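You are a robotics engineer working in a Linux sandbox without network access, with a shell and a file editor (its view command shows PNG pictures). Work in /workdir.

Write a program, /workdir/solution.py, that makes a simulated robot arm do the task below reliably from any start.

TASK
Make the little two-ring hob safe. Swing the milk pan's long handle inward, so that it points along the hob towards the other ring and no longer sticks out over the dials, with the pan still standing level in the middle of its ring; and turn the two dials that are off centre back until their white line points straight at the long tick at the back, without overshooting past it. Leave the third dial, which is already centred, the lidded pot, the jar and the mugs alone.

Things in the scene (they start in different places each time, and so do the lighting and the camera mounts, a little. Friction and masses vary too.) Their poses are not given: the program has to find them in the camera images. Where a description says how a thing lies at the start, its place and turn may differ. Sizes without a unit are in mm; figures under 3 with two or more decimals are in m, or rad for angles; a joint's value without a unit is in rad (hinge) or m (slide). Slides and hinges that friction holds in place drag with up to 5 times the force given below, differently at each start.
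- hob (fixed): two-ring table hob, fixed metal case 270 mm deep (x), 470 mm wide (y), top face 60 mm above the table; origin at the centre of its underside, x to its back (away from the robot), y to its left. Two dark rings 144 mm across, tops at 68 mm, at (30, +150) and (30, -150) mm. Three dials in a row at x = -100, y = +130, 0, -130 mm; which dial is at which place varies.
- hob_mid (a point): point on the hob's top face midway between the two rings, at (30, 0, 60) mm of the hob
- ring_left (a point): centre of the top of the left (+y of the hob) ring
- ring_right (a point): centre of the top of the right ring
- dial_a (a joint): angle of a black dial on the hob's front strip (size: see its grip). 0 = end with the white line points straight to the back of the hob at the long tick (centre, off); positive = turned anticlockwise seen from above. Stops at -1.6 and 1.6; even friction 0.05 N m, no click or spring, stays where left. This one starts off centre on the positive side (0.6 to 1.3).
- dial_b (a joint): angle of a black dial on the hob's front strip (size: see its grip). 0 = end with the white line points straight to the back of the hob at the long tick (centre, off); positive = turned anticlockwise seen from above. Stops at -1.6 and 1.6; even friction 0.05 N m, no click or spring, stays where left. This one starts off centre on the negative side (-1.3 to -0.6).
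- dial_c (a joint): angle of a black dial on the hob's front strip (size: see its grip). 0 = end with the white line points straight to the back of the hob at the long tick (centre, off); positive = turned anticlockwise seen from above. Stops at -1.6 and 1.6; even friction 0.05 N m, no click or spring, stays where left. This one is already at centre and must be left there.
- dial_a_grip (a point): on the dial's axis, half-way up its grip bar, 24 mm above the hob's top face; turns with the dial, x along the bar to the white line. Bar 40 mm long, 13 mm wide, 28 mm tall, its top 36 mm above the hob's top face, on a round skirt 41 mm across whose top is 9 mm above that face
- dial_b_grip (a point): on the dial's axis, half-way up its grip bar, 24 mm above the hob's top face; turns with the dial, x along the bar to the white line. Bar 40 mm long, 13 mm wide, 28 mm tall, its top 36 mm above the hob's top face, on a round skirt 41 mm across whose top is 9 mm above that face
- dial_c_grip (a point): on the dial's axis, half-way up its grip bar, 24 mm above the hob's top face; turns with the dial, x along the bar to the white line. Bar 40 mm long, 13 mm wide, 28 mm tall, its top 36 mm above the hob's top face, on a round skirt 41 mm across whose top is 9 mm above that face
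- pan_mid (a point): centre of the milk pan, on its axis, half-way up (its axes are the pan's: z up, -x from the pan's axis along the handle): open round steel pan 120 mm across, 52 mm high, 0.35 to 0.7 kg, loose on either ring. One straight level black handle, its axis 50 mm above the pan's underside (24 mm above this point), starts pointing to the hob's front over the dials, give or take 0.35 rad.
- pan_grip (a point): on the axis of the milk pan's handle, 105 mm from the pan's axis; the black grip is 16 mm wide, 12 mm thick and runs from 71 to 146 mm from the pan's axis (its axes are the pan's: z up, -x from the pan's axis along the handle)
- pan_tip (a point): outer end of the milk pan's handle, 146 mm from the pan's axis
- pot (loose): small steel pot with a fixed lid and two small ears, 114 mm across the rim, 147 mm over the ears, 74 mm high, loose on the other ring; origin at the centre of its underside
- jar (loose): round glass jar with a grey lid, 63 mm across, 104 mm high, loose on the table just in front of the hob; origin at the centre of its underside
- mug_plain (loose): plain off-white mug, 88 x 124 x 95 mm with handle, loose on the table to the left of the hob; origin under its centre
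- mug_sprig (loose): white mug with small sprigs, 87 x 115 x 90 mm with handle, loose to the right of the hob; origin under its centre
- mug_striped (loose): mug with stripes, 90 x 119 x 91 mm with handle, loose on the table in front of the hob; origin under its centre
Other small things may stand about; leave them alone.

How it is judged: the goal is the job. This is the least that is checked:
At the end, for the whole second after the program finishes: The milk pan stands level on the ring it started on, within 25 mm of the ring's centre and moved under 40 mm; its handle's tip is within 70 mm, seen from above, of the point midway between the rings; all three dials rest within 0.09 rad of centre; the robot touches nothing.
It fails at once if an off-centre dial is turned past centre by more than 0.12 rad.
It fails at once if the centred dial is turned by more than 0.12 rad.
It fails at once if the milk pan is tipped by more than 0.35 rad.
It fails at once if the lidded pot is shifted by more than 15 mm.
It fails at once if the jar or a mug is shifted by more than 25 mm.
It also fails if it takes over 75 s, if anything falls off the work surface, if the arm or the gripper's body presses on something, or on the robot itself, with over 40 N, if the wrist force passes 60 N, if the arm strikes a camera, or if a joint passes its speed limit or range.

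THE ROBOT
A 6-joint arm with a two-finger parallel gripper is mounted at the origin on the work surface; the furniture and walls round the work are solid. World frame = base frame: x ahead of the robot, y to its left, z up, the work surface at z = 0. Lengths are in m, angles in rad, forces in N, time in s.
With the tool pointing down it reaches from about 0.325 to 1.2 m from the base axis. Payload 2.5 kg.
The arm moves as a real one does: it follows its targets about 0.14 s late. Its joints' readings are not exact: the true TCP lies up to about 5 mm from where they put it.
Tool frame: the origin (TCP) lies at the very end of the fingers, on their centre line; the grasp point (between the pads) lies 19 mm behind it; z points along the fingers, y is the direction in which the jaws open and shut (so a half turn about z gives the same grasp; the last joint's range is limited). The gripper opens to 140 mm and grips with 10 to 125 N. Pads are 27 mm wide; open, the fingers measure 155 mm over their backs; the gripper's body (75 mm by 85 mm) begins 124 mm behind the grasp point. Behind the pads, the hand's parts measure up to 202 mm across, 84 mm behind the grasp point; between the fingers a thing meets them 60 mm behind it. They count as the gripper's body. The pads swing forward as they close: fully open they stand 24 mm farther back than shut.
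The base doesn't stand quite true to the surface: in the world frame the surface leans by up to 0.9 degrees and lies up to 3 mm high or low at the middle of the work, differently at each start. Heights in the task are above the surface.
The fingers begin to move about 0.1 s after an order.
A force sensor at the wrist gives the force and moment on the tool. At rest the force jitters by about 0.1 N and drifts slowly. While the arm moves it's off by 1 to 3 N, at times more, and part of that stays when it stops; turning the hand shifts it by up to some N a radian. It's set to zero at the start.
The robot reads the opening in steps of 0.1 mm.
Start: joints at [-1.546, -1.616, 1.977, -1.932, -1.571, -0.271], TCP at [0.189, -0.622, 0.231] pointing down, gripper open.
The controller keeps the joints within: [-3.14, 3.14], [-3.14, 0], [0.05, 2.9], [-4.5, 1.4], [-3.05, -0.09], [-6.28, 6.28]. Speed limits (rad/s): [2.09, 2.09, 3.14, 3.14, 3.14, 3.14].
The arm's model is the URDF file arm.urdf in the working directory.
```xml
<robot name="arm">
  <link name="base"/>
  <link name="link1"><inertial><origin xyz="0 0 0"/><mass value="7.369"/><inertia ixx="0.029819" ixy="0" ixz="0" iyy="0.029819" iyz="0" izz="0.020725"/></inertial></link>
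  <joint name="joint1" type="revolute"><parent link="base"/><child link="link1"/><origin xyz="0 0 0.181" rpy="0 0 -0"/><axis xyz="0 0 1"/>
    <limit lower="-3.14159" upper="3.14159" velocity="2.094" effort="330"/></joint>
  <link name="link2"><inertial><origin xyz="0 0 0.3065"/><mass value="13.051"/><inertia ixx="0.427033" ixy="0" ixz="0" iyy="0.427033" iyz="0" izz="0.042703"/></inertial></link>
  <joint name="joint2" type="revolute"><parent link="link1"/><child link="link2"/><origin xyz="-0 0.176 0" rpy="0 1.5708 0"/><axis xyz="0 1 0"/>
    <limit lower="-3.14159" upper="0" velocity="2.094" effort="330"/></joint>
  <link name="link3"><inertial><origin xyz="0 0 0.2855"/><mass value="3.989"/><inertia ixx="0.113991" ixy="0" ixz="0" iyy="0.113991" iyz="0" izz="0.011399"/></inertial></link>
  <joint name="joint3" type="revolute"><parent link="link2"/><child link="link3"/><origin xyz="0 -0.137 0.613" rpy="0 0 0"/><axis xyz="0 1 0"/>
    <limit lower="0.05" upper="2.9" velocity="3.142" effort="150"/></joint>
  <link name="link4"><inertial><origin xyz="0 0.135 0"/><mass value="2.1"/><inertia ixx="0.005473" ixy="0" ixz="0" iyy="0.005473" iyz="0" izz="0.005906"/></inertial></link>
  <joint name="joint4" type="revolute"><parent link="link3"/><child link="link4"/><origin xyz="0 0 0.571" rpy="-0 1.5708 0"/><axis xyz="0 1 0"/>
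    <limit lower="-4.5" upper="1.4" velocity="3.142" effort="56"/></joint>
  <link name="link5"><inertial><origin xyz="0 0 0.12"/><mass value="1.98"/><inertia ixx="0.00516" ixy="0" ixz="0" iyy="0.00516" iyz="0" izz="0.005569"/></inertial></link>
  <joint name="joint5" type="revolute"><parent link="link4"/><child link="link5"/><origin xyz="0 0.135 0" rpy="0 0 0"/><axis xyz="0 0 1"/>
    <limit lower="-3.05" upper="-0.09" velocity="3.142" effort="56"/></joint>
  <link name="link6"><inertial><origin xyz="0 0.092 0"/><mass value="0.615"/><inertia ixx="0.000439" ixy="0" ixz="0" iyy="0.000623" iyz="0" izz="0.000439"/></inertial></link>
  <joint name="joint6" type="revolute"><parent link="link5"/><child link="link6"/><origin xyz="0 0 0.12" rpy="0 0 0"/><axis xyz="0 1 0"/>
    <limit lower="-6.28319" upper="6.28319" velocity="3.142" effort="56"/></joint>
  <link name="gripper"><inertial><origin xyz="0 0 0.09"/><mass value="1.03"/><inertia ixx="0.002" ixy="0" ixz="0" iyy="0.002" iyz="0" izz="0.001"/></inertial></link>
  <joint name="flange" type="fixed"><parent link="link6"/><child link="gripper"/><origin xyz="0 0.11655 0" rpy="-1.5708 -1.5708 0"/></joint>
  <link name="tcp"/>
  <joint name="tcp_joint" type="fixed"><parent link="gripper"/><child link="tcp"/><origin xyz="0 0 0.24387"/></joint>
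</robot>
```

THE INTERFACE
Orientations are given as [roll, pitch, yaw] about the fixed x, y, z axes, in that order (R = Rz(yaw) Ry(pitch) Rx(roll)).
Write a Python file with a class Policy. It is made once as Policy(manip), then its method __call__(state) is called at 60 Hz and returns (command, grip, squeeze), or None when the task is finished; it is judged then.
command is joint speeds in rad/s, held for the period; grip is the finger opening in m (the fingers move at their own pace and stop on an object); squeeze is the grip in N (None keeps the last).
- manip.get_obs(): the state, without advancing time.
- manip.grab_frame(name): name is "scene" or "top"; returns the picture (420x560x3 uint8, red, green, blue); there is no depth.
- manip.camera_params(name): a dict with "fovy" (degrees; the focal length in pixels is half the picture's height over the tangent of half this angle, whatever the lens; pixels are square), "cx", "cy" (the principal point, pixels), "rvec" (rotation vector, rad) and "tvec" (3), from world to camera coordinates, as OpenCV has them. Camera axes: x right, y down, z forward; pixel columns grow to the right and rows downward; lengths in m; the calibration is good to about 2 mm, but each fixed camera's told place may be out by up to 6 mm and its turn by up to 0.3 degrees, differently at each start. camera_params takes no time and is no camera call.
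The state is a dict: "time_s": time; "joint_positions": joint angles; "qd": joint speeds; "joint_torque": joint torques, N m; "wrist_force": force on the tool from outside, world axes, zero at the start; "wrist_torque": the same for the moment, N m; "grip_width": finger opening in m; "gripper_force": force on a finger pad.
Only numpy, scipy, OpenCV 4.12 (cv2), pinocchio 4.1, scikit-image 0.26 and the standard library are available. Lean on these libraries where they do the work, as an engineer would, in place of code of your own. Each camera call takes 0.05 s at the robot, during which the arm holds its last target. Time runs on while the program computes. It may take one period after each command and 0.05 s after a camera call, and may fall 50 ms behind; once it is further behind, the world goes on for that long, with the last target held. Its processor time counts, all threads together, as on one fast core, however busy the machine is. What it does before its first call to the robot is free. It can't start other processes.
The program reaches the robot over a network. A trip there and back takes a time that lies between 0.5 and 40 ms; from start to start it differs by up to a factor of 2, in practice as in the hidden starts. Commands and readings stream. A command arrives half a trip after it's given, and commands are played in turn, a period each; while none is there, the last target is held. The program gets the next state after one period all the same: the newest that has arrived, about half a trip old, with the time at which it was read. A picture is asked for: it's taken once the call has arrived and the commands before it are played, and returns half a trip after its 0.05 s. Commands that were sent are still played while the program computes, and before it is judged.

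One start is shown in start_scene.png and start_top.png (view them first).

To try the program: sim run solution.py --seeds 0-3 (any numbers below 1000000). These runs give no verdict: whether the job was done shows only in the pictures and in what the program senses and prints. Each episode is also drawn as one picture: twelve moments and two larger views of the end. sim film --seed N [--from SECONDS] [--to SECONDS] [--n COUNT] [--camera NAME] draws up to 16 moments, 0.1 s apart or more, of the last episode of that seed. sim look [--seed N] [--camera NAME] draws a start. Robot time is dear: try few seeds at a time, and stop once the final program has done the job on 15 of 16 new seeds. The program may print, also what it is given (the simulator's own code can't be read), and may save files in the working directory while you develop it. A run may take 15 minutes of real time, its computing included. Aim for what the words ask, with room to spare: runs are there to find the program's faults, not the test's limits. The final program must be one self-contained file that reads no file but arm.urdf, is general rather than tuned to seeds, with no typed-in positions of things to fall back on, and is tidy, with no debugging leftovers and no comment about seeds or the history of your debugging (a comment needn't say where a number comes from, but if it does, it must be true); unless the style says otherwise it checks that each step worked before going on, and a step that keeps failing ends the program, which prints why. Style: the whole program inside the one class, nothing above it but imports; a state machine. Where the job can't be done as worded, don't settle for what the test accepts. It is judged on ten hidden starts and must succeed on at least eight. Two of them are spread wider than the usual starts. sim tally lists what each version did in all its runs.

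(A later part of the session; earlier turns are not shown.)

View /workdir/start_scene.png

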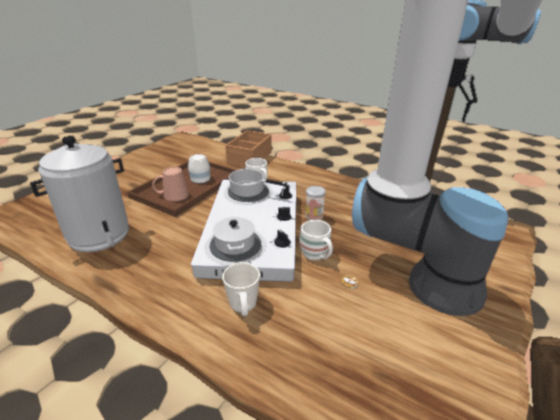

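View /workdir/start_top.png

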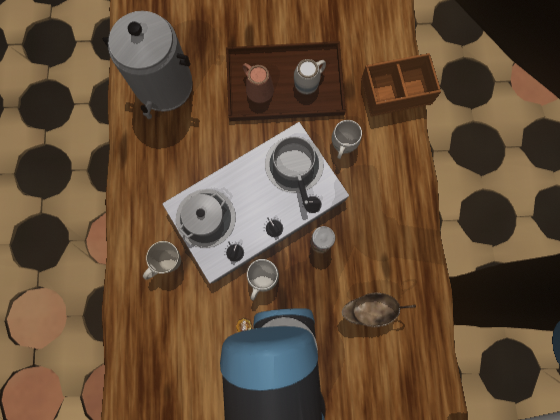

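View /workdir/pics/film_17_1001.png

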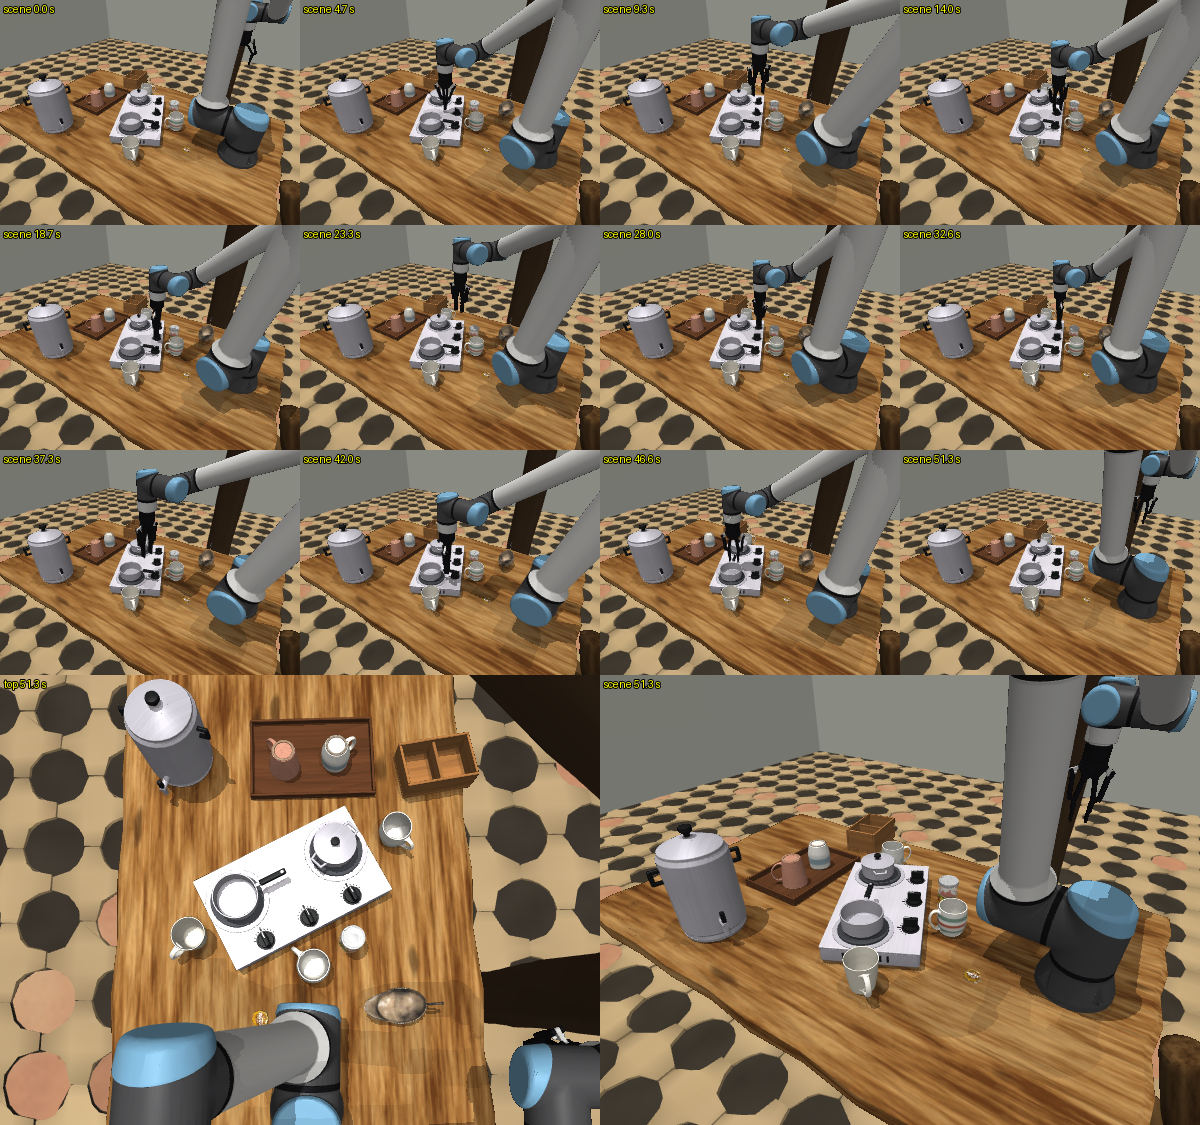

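```bash
cd /workdir; sim run solution.py --seeds 1004-1009; sim film --seed 1000 --n 2 --camera top; python3 -c "
import cv2,glob,os
f=max(glob.glob('pics/*'),key=os.path.getmtime);print(f,cv2.imread(f).shape)"
```

```text
seed 1004: ran (52.01 s, 0.43 s of it while the program computed)
  peaks (forces smoothed over 0.04 s; joint_speed as a share of its limit): {'wrist_N': 22.74, 'joint_speed': 0.75}
  printed:
    Seen: dial 0 at +0.964 rad, dial 1 at -0.025 rad; pan 2 mm from its ring's centre, handle tip 228 mm from the hob's middle
    Seen: dial 0 at -0.012 rad, dial 1 at -0.025 rad, dial 2 at -0.951 rad; pan 7 mm from its ring's centre, handle tip 11 mm from the hob's middle
    Seen: dial 0 at -0.011 rad, dial 1 at -0.025 rad, dial 2 at -0.055 rad; pan 7 mm from its ring's centre, handle tip 11 mm from the hob's middle
    Done: the hob is safe
seed 1005: ran (46.66 s, 0.33 s of it while the program computed)
  peaks (forces smoothed over 0.04 s; joint_speed as a share of its limit): {'wrist_N': 17.15, 'joint_speed': 0.57}
  printed:
    Seen: dial 1 at -1.043 rad, dial 2 at +0.843 rad; pan 5 mm from its ring's centre, handle tip 213 mm from the hob's middle
    Seen: dial 0 at -0.015 rad, dial 1 at -0.029 rad, dial 2 at -0.024 rad; pan 1 mm from its ring's centre, handle tip 6 mm from the hob's middle
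    Done: the hob is safe
seed 1006: ran (50.31 s, 0.4 s of it while the program computed)
  peaks (forces smoothed over 0.04 s; joint_speed as a share of its limit): {'wrist_N': 19.24, 'joint_speed': 0.59}
  printed:
    Seen: dial 1 at +1.003 rad, dial 2 at -0.053 rad; pan 6 mm from its ring's centre, handle tip 190 mm from the hob's middle
    Seen: dial 0 at -1.053 rad, dial 1 at +0.014 rad, dial 2 at -0.054 rad; pan 1 mm from its ring's centre, handle tip 5 mm from the hob's middle
    Seen: dial 0 at -0.020 rad, dial 1 at +0.014 rad, dial 2 at -0.054 rad; pan 1 mm from its ring's centre, handle tip 5 mm from the hob's middle
    Done: the hob is safe
seed 1007: ran (48.79 s, 0.43 s of it while the program computed)
  peaks (forces smoothed over 0.04 s; joint_speed as a share of its limit): {'wrist_N': 16.36, 'joint_speed': 0.77}
  printed:
    Seen: dial 1 at +0.048 rad, dial 2 at -1.136 rad; pan 4 mm from its ring's centre, handle tip 197 mm from the hob's middle
    Seen: dial 0 at +0.929 rad, dial 1 at +0.048 rad, dial 2 at -0.015 rad; pan 4 mm from its ring's centre, handle tip 8 mm from the hob's middle
    Seen: dial 0 at -0.030 rad, dial 1 at +0.049 rad, dial 2 at -0.015 rad; pan 4 mm from its ring's centre, handle tip 8 mm from the hob's middle
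    Done: the hob is safe
seed 1008: ran (46.33 s, 0.33 s of it while the program computed)
  peaks (forces smoothed over 0.04 s; joint_speed as a share of its limit): {'wrist_N': 23.67, 'joint_speed': 0.8}
  printed:
    Seen: dial 0 at -1.341 rad, dial 1 at +0.773 rad; pan 4 mm from its ring's centre, handle tip 225 mm from the hob's middle
    Seen: dial 0 at +0.010 rad, dial 1 at +0.021 rad, dial 2 at -0.043 rad; pan 3 mm from its ring's centre, handle tip 7 mm from the hob's middle
    Done: the hob is safe
seed 1009: ran (46.88 s, 0.41 s of it while the program computed)
  peaks (forces smoothed over 0.04 s; joint_speed as a share of its limit): {'wrist_N': 20.22, 'joint_speed': 0.67}
  printed:
    Seen: dial 0 at +0.004 rad, dial 1 at +1.190 rad; pan 2 mm from its ring's centre, handle tip 171 mm from the hob's middle
    Seen: dial 0 at +0.005 rad, dial 1 at +0.005 rad, dial 2 at -0.726 rad; pan 2 mm from its ring's centre, handle tip 6 mm from the hob's middle
    Seen: dial 0 at +0.005 rad, dial 1 at +0.005 rad, dial 2 at -0.029 rad; pan 2 mm from its ring's centre, handle tip 6 mm from the hob's middle
    Done: the hob is safe
seed 1004 drawn, picture: /workdir/pics/film_23_1004.png
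seed 1005 drawn, picture: /workdir/pics/film_23_1005.png
seed 1006 drawn, picture: /workdir/pics/film_23_1006.png
seed 1007 drawn, picture: /workdir/pics/film_23_1007.png
seed 1008 drawn, picture: /workdir/pics/film_23_1008.png
seed 1009 drawn, picture: /workdir/pics/film_23_1009.png
6 run
picture: /workdir/pics/part_0_1000.png
pics/part_0_1000.png (450, 1200, 3)
```

```bash
cd /workdir; sim run solution.py --seeds 1010-1015; for s in $(seq 1000 1015); do f=$(sim film --seed $s --n 2 --camera top | awk '{print $2}'); cp $f dev/ends_$s.png; done; python3 -c "
import cv2,numpy as np
T=[];D=[]
for s in range(1000,1016):
    im=cv2.imread(f'dev/ends_{s}.png');a,b=im[100:340,110:490],im[100:340,710:1090]
    t=cv2.resize(b,None,fx=1.25,fy=1.25,interpolation=cv2.INTER_CUBIC);cv2.putText(t,str(s),(3,18),0,.6,(0,255,255),2);T.append(t)
    D.append(cv2.convertScaleAbs(cv2.absdiff(a,b),alpha=3))
for n,L in(('m',T),('m2',D)):cv2.imwrite(f'dev/{n}.png',np.vstack([np.hstack(L[i:i+4]) for i in range(0,16,4)]))"; sim tally
```

View /workdir/dev/m.png

View /workdir/dev/m2.png

```text
seed 1010: ran (46.4 s, 0.41 s of it while the program computed)
  peaks (forces smoothed over 0.04 s; joint_speed as a share of its limit): {'wrist_N': 19.46, 'joint_speed': 0.8}
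  printed:
    Seen: dial 0 at +1.016 rad, dial 1 at -0.021 rad; pan 7 mm from its ring's centre, handle tip 241 mm from the hob's middle
    Seen: dial 0 at +0.039 rad, dial 1 at -0.020 rad, dial 2 at -0.670 rad; pan 4 mm from its ring's centre, handle tip 8 mm from the hob's middle
    Seen: dial 0 at +0.039 rad, dial 1 at -0.019 rad, dial 2 at +0.019 rad; pan 4 mm from its ring's centre, handle tip 8 mm from the hob's middle
    Done: the hob is safe
seed 1011: ran (49.05 s, 0.42 s of it while the program computed)
  peaks (forces smoothed over 0.04 s; joint_speed as a share of its limit): {'wrist_N': 20.19, 'joint_speed': 0.71}
  printed:
    Seen: dial 0 at -0.031 rad, dial 1 at +0.705 rad; pan 4 mm from its ring's centre, handle tip 227 mm from the hob's middle
    Seen: dial 0 at -0.030 rad, dial 1 at +0.003 rad, dial 2 at -1.330 rad; pan 2 mm from its ring's centre, handle tip 6 mm from the hob's middle
    Seen: dial 0 at -0.031 rad, dial 1 at +0.001 rad, dial 2 at -0.039 rad; pan 2 mm from its ring's centre, handle tip 6 mm from the hob's middle
    Done: the hob is safe
seed 1012: ran (51.11 s, 0.33 s of it while the program computed)
  peaks (forces smoothed over 0.04 s; joint_speed as a share of its limit): {'wrist_N': 21.38, 'joint_speed': 0.58}
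  printed:
    Seen: dial 1 at -1.012 rad, dial 2 at +0.977 rad; pan 7 mm from its ring's centre, handle tip 208 mm from the hob's middle
    Seen: dial 0 at +0.080 rad, dial 1 at +0.088 rad, dial 2 at +0.044 rad; pan 3 mm from its ring's centre, handle tip 7 mm from the hob's middle
    Done: the hob is safe
seed 1013: ran (45.56 s, 0.32 s of it while the program computed)
  peaks (forces smoothed over 0.04 s; joint_speed as a share of its limit): {'wrist_N': 17.16, 'joint_speed': 0.8}
  printed:
    Seen: dial 0 at -0.830 rad, dial 1 at +1.100 rad; pan 2 mm from its ring's centre, handle tip 230 mm from the hob's middle
    Seen: dial 0 at -0.027 rad, dial 1 at -0.045 rad, dial 2 at -0.028 rad; pan 5 mm from its ring's centre, handle tip 9 mm from the hob's middle
    Done: the hob is safe
seed 1014: ran (47.82 s, 0.35 s of it while the program computed)
  peaks (forces smoothed over 0.04 s; joint_speed as a share of its limit): {'wrist_N': 19.7, 'joint_speed': 0.67}
  printed:
    Seen: dial 0 at +1.052 rad, dial 1 at -1.153 rad; pan 4 mm from its ring's centre, handle tip 241 mm from the hob's middle
    Seen: dial 0 at +0.018 rad, dial 1 at +0.041 rad, dial 2 at +0.047 rad; pan 1 mm from its ring's centre, handle tip 5 mm from the hob's middle
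    Done: the hob is safe
seed 1015: ran (44.8 s, 0.33 s of it while the program computed)
  peaks (forces smoothed over 0.04 s; joint_speed as a share of its limit): {'wrist_N': 15.38, 'joint_speed': 0.68}
  printed:
    Seen: dial 0 at +0.731 rad, dial 1 at -1.226 rad; pan 4 mm from its ring's centre, handle tip 220 mm from the hob's middle
    Seen: dial 0 at -0.033 rad, dial 1 at -0.007 rad, dial 2 at -0.009 rad; pan 5 mm from its ring's centre, handle tip 9 mm from the hob's middle
    Done: the hob is safe
seed 1010 drawn, picture: /workdir/pics/film_29_1010.png
seed 1011 drawn, picture: /workdir/pics/film_29_1011.png
seed 1012 drawn, picture: /workdir/pics/film_29_1012.png
seed 1013 drawn, picture: /workdir/pics/film_29_1013.png
seed 1014 drawn, picture: /workdir/pics/film_29_1014.png
seed 1015 drawn, picture: /workdir/pics/film_29_1015.png
6 run
version 1, dev/capture.py: 8 runs, on seeds 0-7; peak wrist force 0 N, highest fall 0 mm
version 2, dev/logged.py: 1 runs, on seeds 0; peak wrist force 27 N, highest fall 0 mm
version 3, dev/logged.py: 4 runs, on seeds 1-4; peak wrist force 19 N, highest fall 0 mm
version 4, solution.py as it stands: 16 runs, on seeds 1000-1015; peak wrist force 28 N, highest fall 0 mm
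```

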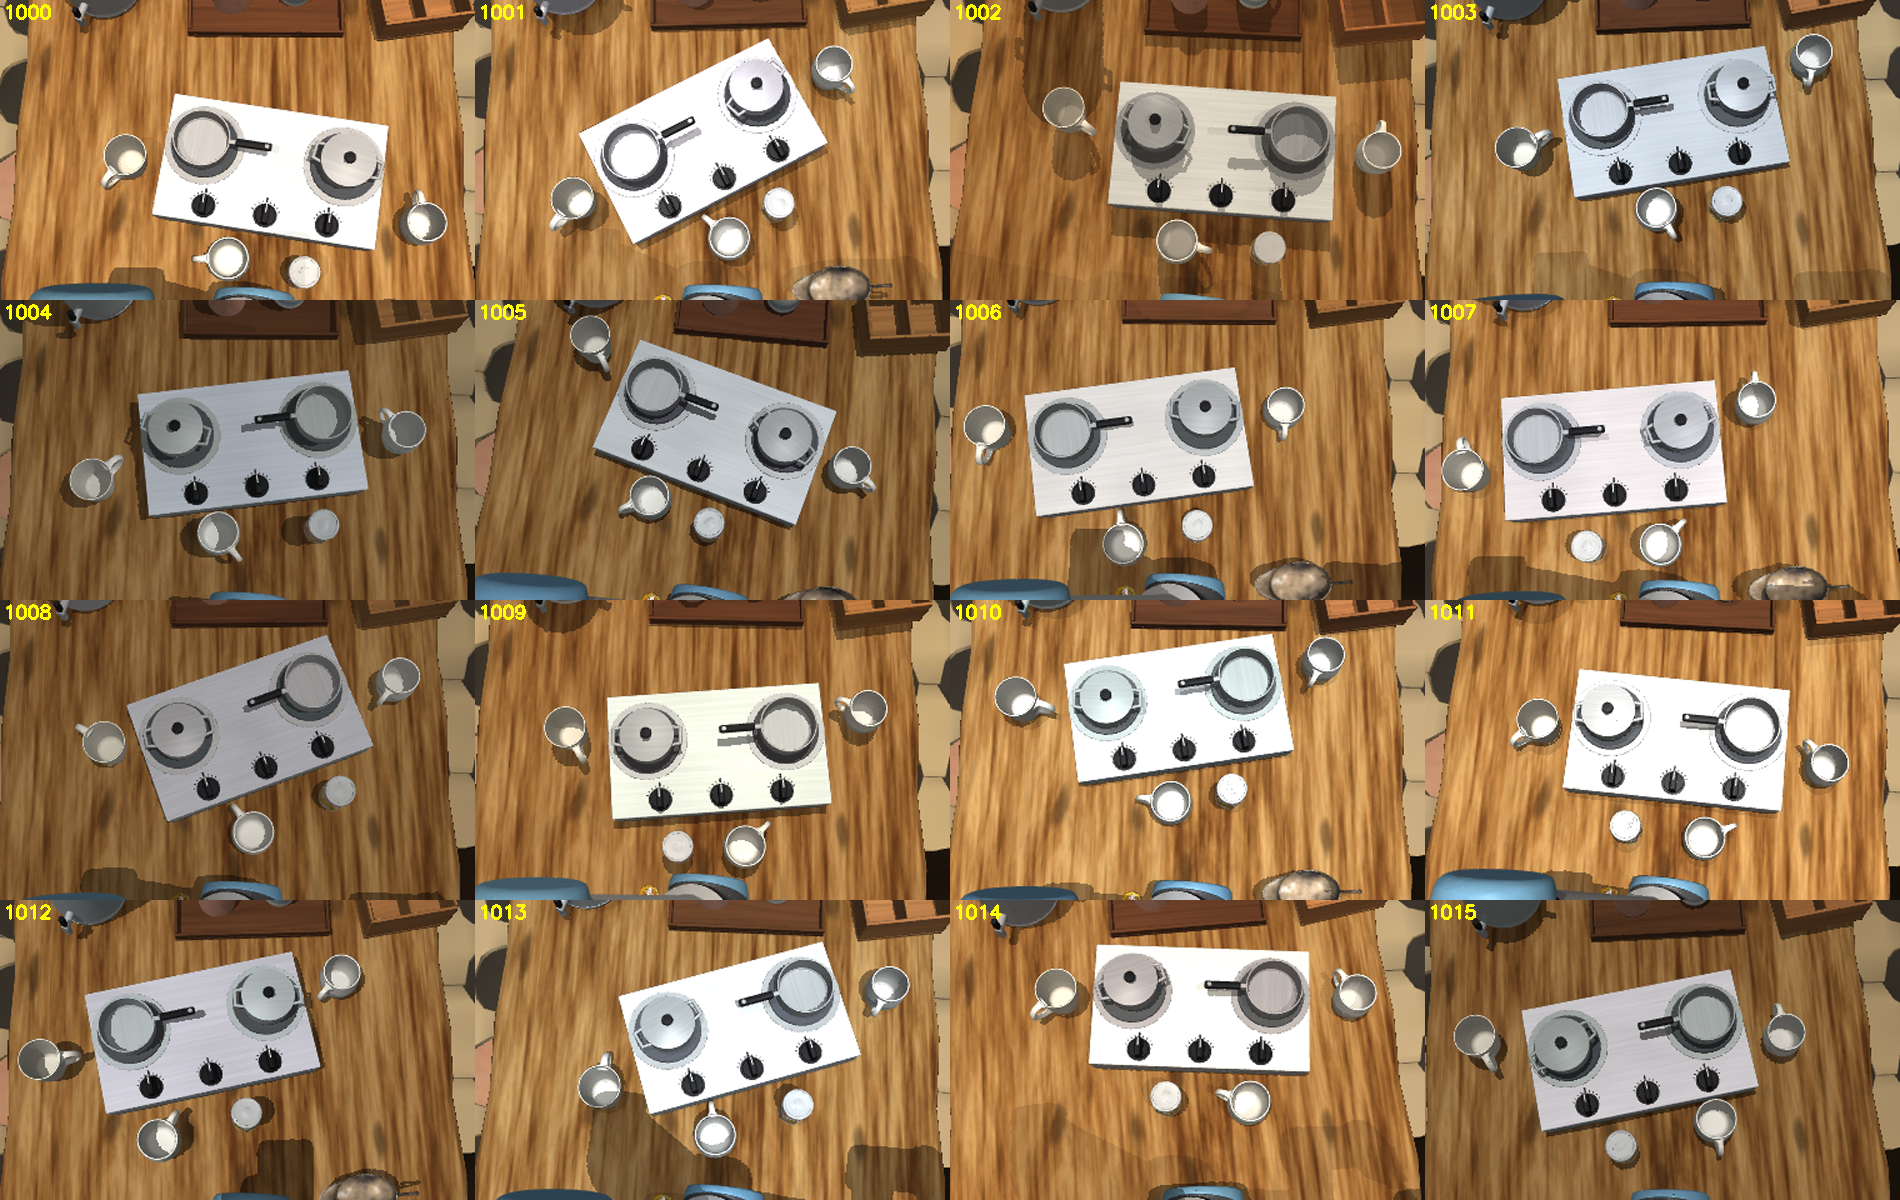

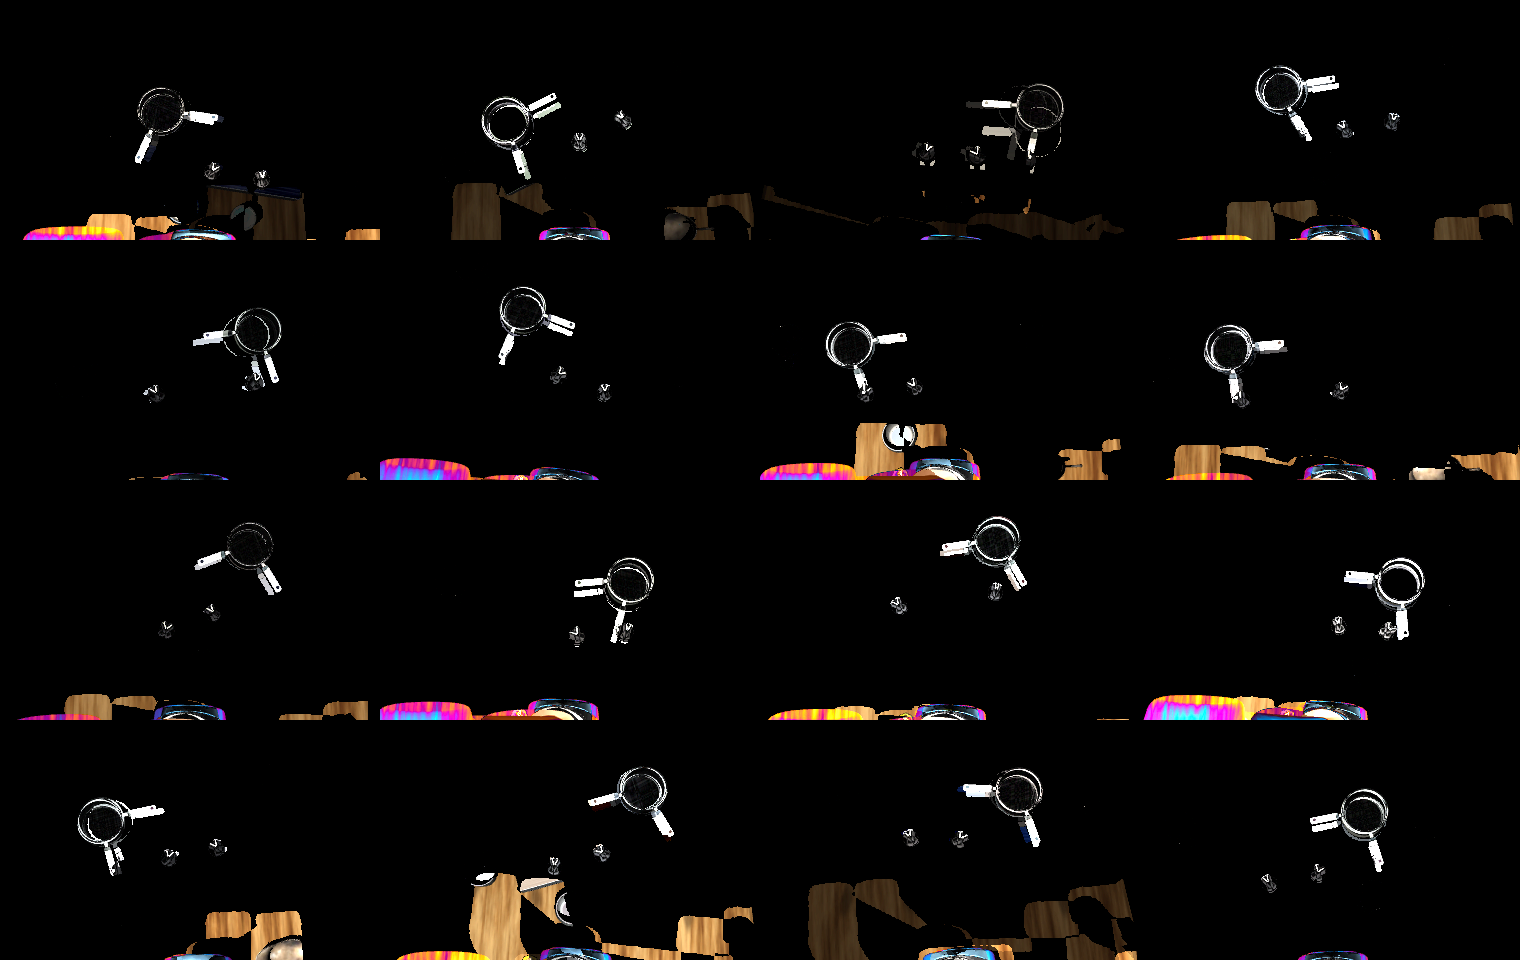

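```bash
cd /workdir; python3 -c "
import cv2,numpy as np
a=cv2.imread('dev/ends_1012.png')[212:264,815:943];b=cv2.imread('dev/ends_1006.png')
a=(255*(a/255)**.6).astype(np.uint8)
cv2.imwrite('dev/m.png',cv2.resize(np.vstack([a,np.hstack([b[260:318,216:280],b[260:318,816:880]])]),None,fx=9,fy=9,interpolation=cv2.INTER_CUBIC))"; sed -n 1,250p solution.py
```

View /workdir/dev/m.png

```text
import cv2
import numpy as np
import pinocchio as pin
from scipy import ndimage, optimize


class Policy:
    """Makes the hob safe: centres the dials and swings the pan's handle inward.

    A state machine. Each state is a generator that yields one joint speed
    command per period and returns the next state, or None to finish.

        look -> choose -> feel_height                     -> choose
                       -> grip_dial   -> turn_dial -> let_go -> choose
                       -> grip_handle -> swing_pan -> let_go -> choose
                       -> park -> look

    The top camera finds things; touching the hob and holding a dial show where
    the hob lies for the arm. The job ends only on a picture that shows it done.
    A hob pose is (x, y, yaw); a hand pose is (x, y, z, yaw), fingers down.
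    """

    # The hob, in its own frame; heights are above the table.
    HOB_HALF = np.array([0.135, 0.235])
    HOB_TOP = 0.060
    HOB_MID = np.array([0.030, 0.0])
    BARE_SPOT = np.array([-0.025, 0.0])
    RINGS = np.array([[0.030, 0.150], [0.030, -0.150]])
    DIALS = np.array([[-0.100, 0.130], [-0.100, 0.0], [-0.100, -0.130]])
    SKIRT_FOOT = 0.061
    BAR_TOP = 0.096
    BAR_WIDTH = 0.013
    KNOB_TOP = 0.142

    # The pan; radii are from its axis.
    RIM_TOP = 0.120
    RIM_RADIUS = 0.059
    HANDLE_TOP = 0.123
    HANDLE_WIDTH = 0.016
    HOLD_RADIUS = 0.095
    TIP_RADIUS = 0.146

    # Fingertip heights.
    DIAL_HOLD_HEIGHT = 0.076
    HANDLE_HOLD_HEIGHT = 0.105
    TRAVEL_HEIGHT = 0.185

    PERIOD = 1 / 60
    PARK_RADIUS = 0.52
    PAD_GIVE = 0.0025  # a firmly held thing reads this much narrower than it is
    TOUCH_FORCE = 4.0
    BUMP_FORCE = 8.0
    JAM_FORCE = 30.0
    COMPLIANCE = 0.0005  # m/s per N

    OFF_CENTRE = 0.3
    LINE_READING_ERROR = 0.11  # the white line is only about a pixel wide
    PAN_TOLERANCE = 0.010
    TIP_TOLERANCE = 0.025
    MAX_TRIES = 3
    LAST_START = 57.0  # s; a step begun later might not end in time

    def __init__(self, manip):
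        self.manip = manip
        self.model = pin.buildModelFromUrdf("arm.urdf")
        self.data = self.model.createData()
        self.tcp = self.model.getFrameId("tcp")

        self.obs = manip.get_obs()
        self.joints = np.array(self.obs["joint_positions"], float)
        self.target = self.hand_pose()
        self.park_pose = self.target.copy()
        self.park_pose[:2] *= self.PARK_RADIUS / np.linalg.norm(self.target[:2])
        self.opening = self.obs["grip_width"]
        self.squeeze = 10.0
        self.force_zero = np.zeros(3)
        self.turning_bias = np.zeros(2)  # the part of the force error that turns with the hand
        self.free_readings = [(self.target[3], np.zeros(2))]

        self.projection = None
        self.hob = None
        self.hob_scale = 1.0  # apparent size over true size
        self.ring = None
        self.pan = None  # centre and direction of the handle, in the hob's frame
        self.dial_angles = {}  # of the dials that the handle does not hide

        self.height_offset = None
        self.plane_offset = np.zeros(2)
        self.bar_contacts = []

        self.jobs = []  # dial numbers and "pan"
        self.job = None
        self.felt_centred = {}
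        self.picture_is_current = False
        self.tries = {}
        self.state = self.look()

    def __call__(self, state):
        self.obs = state
        while self.state is not None:
            try:
                return next(self.state), self.opening, self.squeeze
            except StopIteration as end:
                self.state = end.value() if end.value else None
        return None

    # ---------------------------------------------------------------- states

    def look(self):
        """Take a picture and list what is left to do."""
        yield from self.wait(0.3)
        problem = self.read_picture(self.manip.grab_frame("top").astype(np.float32))
        if problem:
            print(problem)
            return self.look if self.may_try("look") else None
        self.picture_is_current = True
        self.jobs = [dial for dial in self.dial_angles if self.needs_turning(dial)]
        off_ring = np.linalg.norm(self.pan[:2] - self.ring)
        off_mid = np.linalg.norm(self.place(self.pan, [self.TIP_RADIUS, 0]) - self.HOB_MID)
        if off_ring > self.PAN_TOLERANCE or off_mid > self.TIP_TOLERANCE:
            self.jobs.append("pan")
        dials = ", ".join(f"dial {d} at {a:+.3f} rad" for d, a in self.dial_angles.items())
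        print(f"Seen: {dials}; pan {1000 * off_ring:.0f} mm from its ring's centre, "
              f"handle tip {1000 * off_mid:.0f} mm from the hob's middle")
        return self.choose

    def choose(self):
        """Pick the next job; with none left, check the work or finish."""
        yield from self.wait(self.PERIOD)
        if not self.jobs:
            if not self.picture_is_current:
                return self.park
            print("Done: the hob is safe")
            return None
        if self.obs["time_s"] > self.LAST_START:
            print(f"Giving up: no time left for {self.jobs}")
            return None
        self.picture_is_current = False
        if self.height_offset is None:
            return self.feel_height if self.may_try("feel height") else None
        self.job = self.jobs.pop(0)
        if not self.may_try(self.job):
            return None
        return self.grip_handle if self.job == "pan" else self.grip_dial

    def feel_height(self):
        """Touch a bare spot of the hob's top with shut fingers."""
        self.opening = 0.0
        if self.tries["feel height"] == 1:
            yield from self.move(self.park_pose)  # draw the hand in before swinging round
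        spot = self.place(self.hob, self.BARE_SPOT)
        yield from self.hover(spot, self.hob[2] + np.pi / 2)
        if ((yield from self.lower(self.HOB_TOP + 0.014))
                and not (yield from self.creep(self.HOB_TOP - 0.018))):
            self.height_offset = self.hand_pose()[2] - self.HOB_TOP
        else:
            print("The hob's top is not at the expected height")
        yield from self.rise()
        return self.choose

    def grip_dial(self):
        """Straddle the dial's bar and close on it, letting it centre the hand."""
        self.felt_centred[self.job] = False
        well_placed = bool(self.bar_contacts)
        self.opening = 0.040 if well_placed else 0.054
        axis = self.place(self.hob, self.DIALS[self.job]) + self.plane_offset
        yield from self.hover(axis, self.hob[2] + self.dial_angles[self.job])
        clear = True
        if not well_placed:
            bar_top = self.BAR_TOP + self.height_offset
            clear = ((yield from self.lower(bar_top + 0.003))
                     and (yield from self.creep(bar_top - 0.006)))
        if not (clear and (yield from self.lower(self.DIAL_HOLD_HEIGHT + self.height_offset))):
            print(f"Bumped into something on the way down to dial {self.job}")
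            self.bar_contacts.clear()
            return self.let_go
        if not (yield from self.close_on(self.BAR_WIDTH)):
            print(f"No good hold on dial {self.job}")
            return self.let_go
        self.note_bar_contact()
        return self.turn_dial

    def turn_dial(self):
        """Turn the hand, and the bar clamped in it, until it is square to the hob."""
        start = self.target[3]
        turn = -self.dial_angles[self.job]
        for share in self.ramp(0.6 + abs(turn) / 0.45):
            if np.linalg.norm(self.force()) > self.JAM_FORCE:
                print(f"Dial {self.job} jammed")
                return self.let_go
            yield self.give_way(start + share * turn)
        for _ in self.ramp(0.6):
            yield self.give_way(start + turn)
        # A bar askew between the pads would hold them apart.
        bar_is_flat = abs(self.obs["grip_width"] + self.PAD_GIVE - self.BAR_WIDTH) < 0.0008
        hand_is_square = abs(self.wrap(self.hand_pose()[3] - self.hob[2], np.pi)) < 0.01
        if bar_is_flat and hand_is_square:
            self.felt_centred[self.job] = True
            self.note_bar_contact()
        else:
            print(f"Dial {self.job} does not feel centred")
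        return self.let_go

    def grip_handle(self):
        """Close on the pan's handle from above."""
        self.opening = 0.044 if self.bar_contacts else 0.058
        hold = self.place(self.hob, self.place(self.pan, [self.HOLD_RADIUS, 0]))
        yield from self.hover(hold + self.plane_offset, self.hob[2] + self.pan[2])
        if not (yield from self.lower(self.HANDLE_HOLD_HEIGHT + self.height_offset)):
            print("Bumped into something on the way down to the pan's handle")
            self.bar_contacts.clear()
            return self.let_go
        if not (yield from self.close_on(self.HANDLE_WIDTH)):
            print("No good hold on the pan's handle")
            return self.let_go
        return self.swing_pan

    def swing_pan(self):
        """Slide the pan round its own axis and onto the ring's centre, without lifting."""
        inward = -np.sign(self.ring[1]) * np.pi / 2
        change = np.r_[self.ring - self.pan[:2], self.wrap(inward - self.pan[2], 2 * np.pi)]
        start = self.target.copy()

        def hold(share):
            pan = self.pan + share * change
            return np.r_[self.place(self.hob, self.place(pan, [self.HOLD_RADIUS, 0])), 0, pan[2]]

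        for share in self.ramp(1.0 + abs(change[2]) / 0.6):
            if np.linalg.norm(self.force()) > self.JAM_FORCE:
                print("The pan jammed")
                break
            yield self.step(start + hold(share) - hold(0))
        yield from self.wait(0.3)
        return self.let_go

    def let_go(self):
        """Open the fingers gently and rise straight up."""
        start = self.opening
        for share in self.ramp(0.6):
            self.opening = start + share * max(0.040 - start, 0)
            yield self.step(self.target)
        yield from self.wait(0.25)
        self.squeeze = 10.0
        if self.obs["grip_width"] < 0.030:
            print("Giving up: the fingers do not open")
            return None
        yield from self.rise()
        return self.choose

    def park(self):
```

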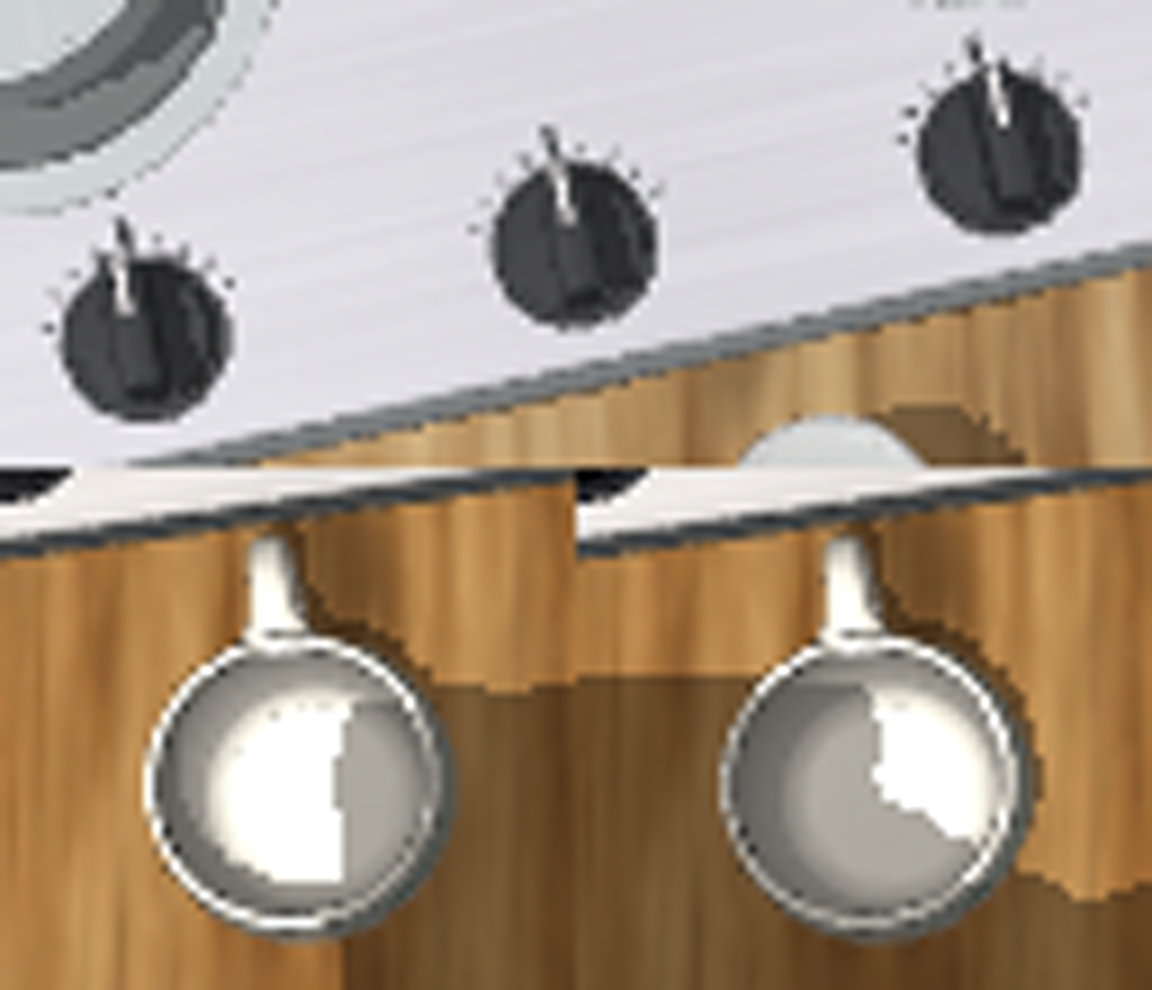

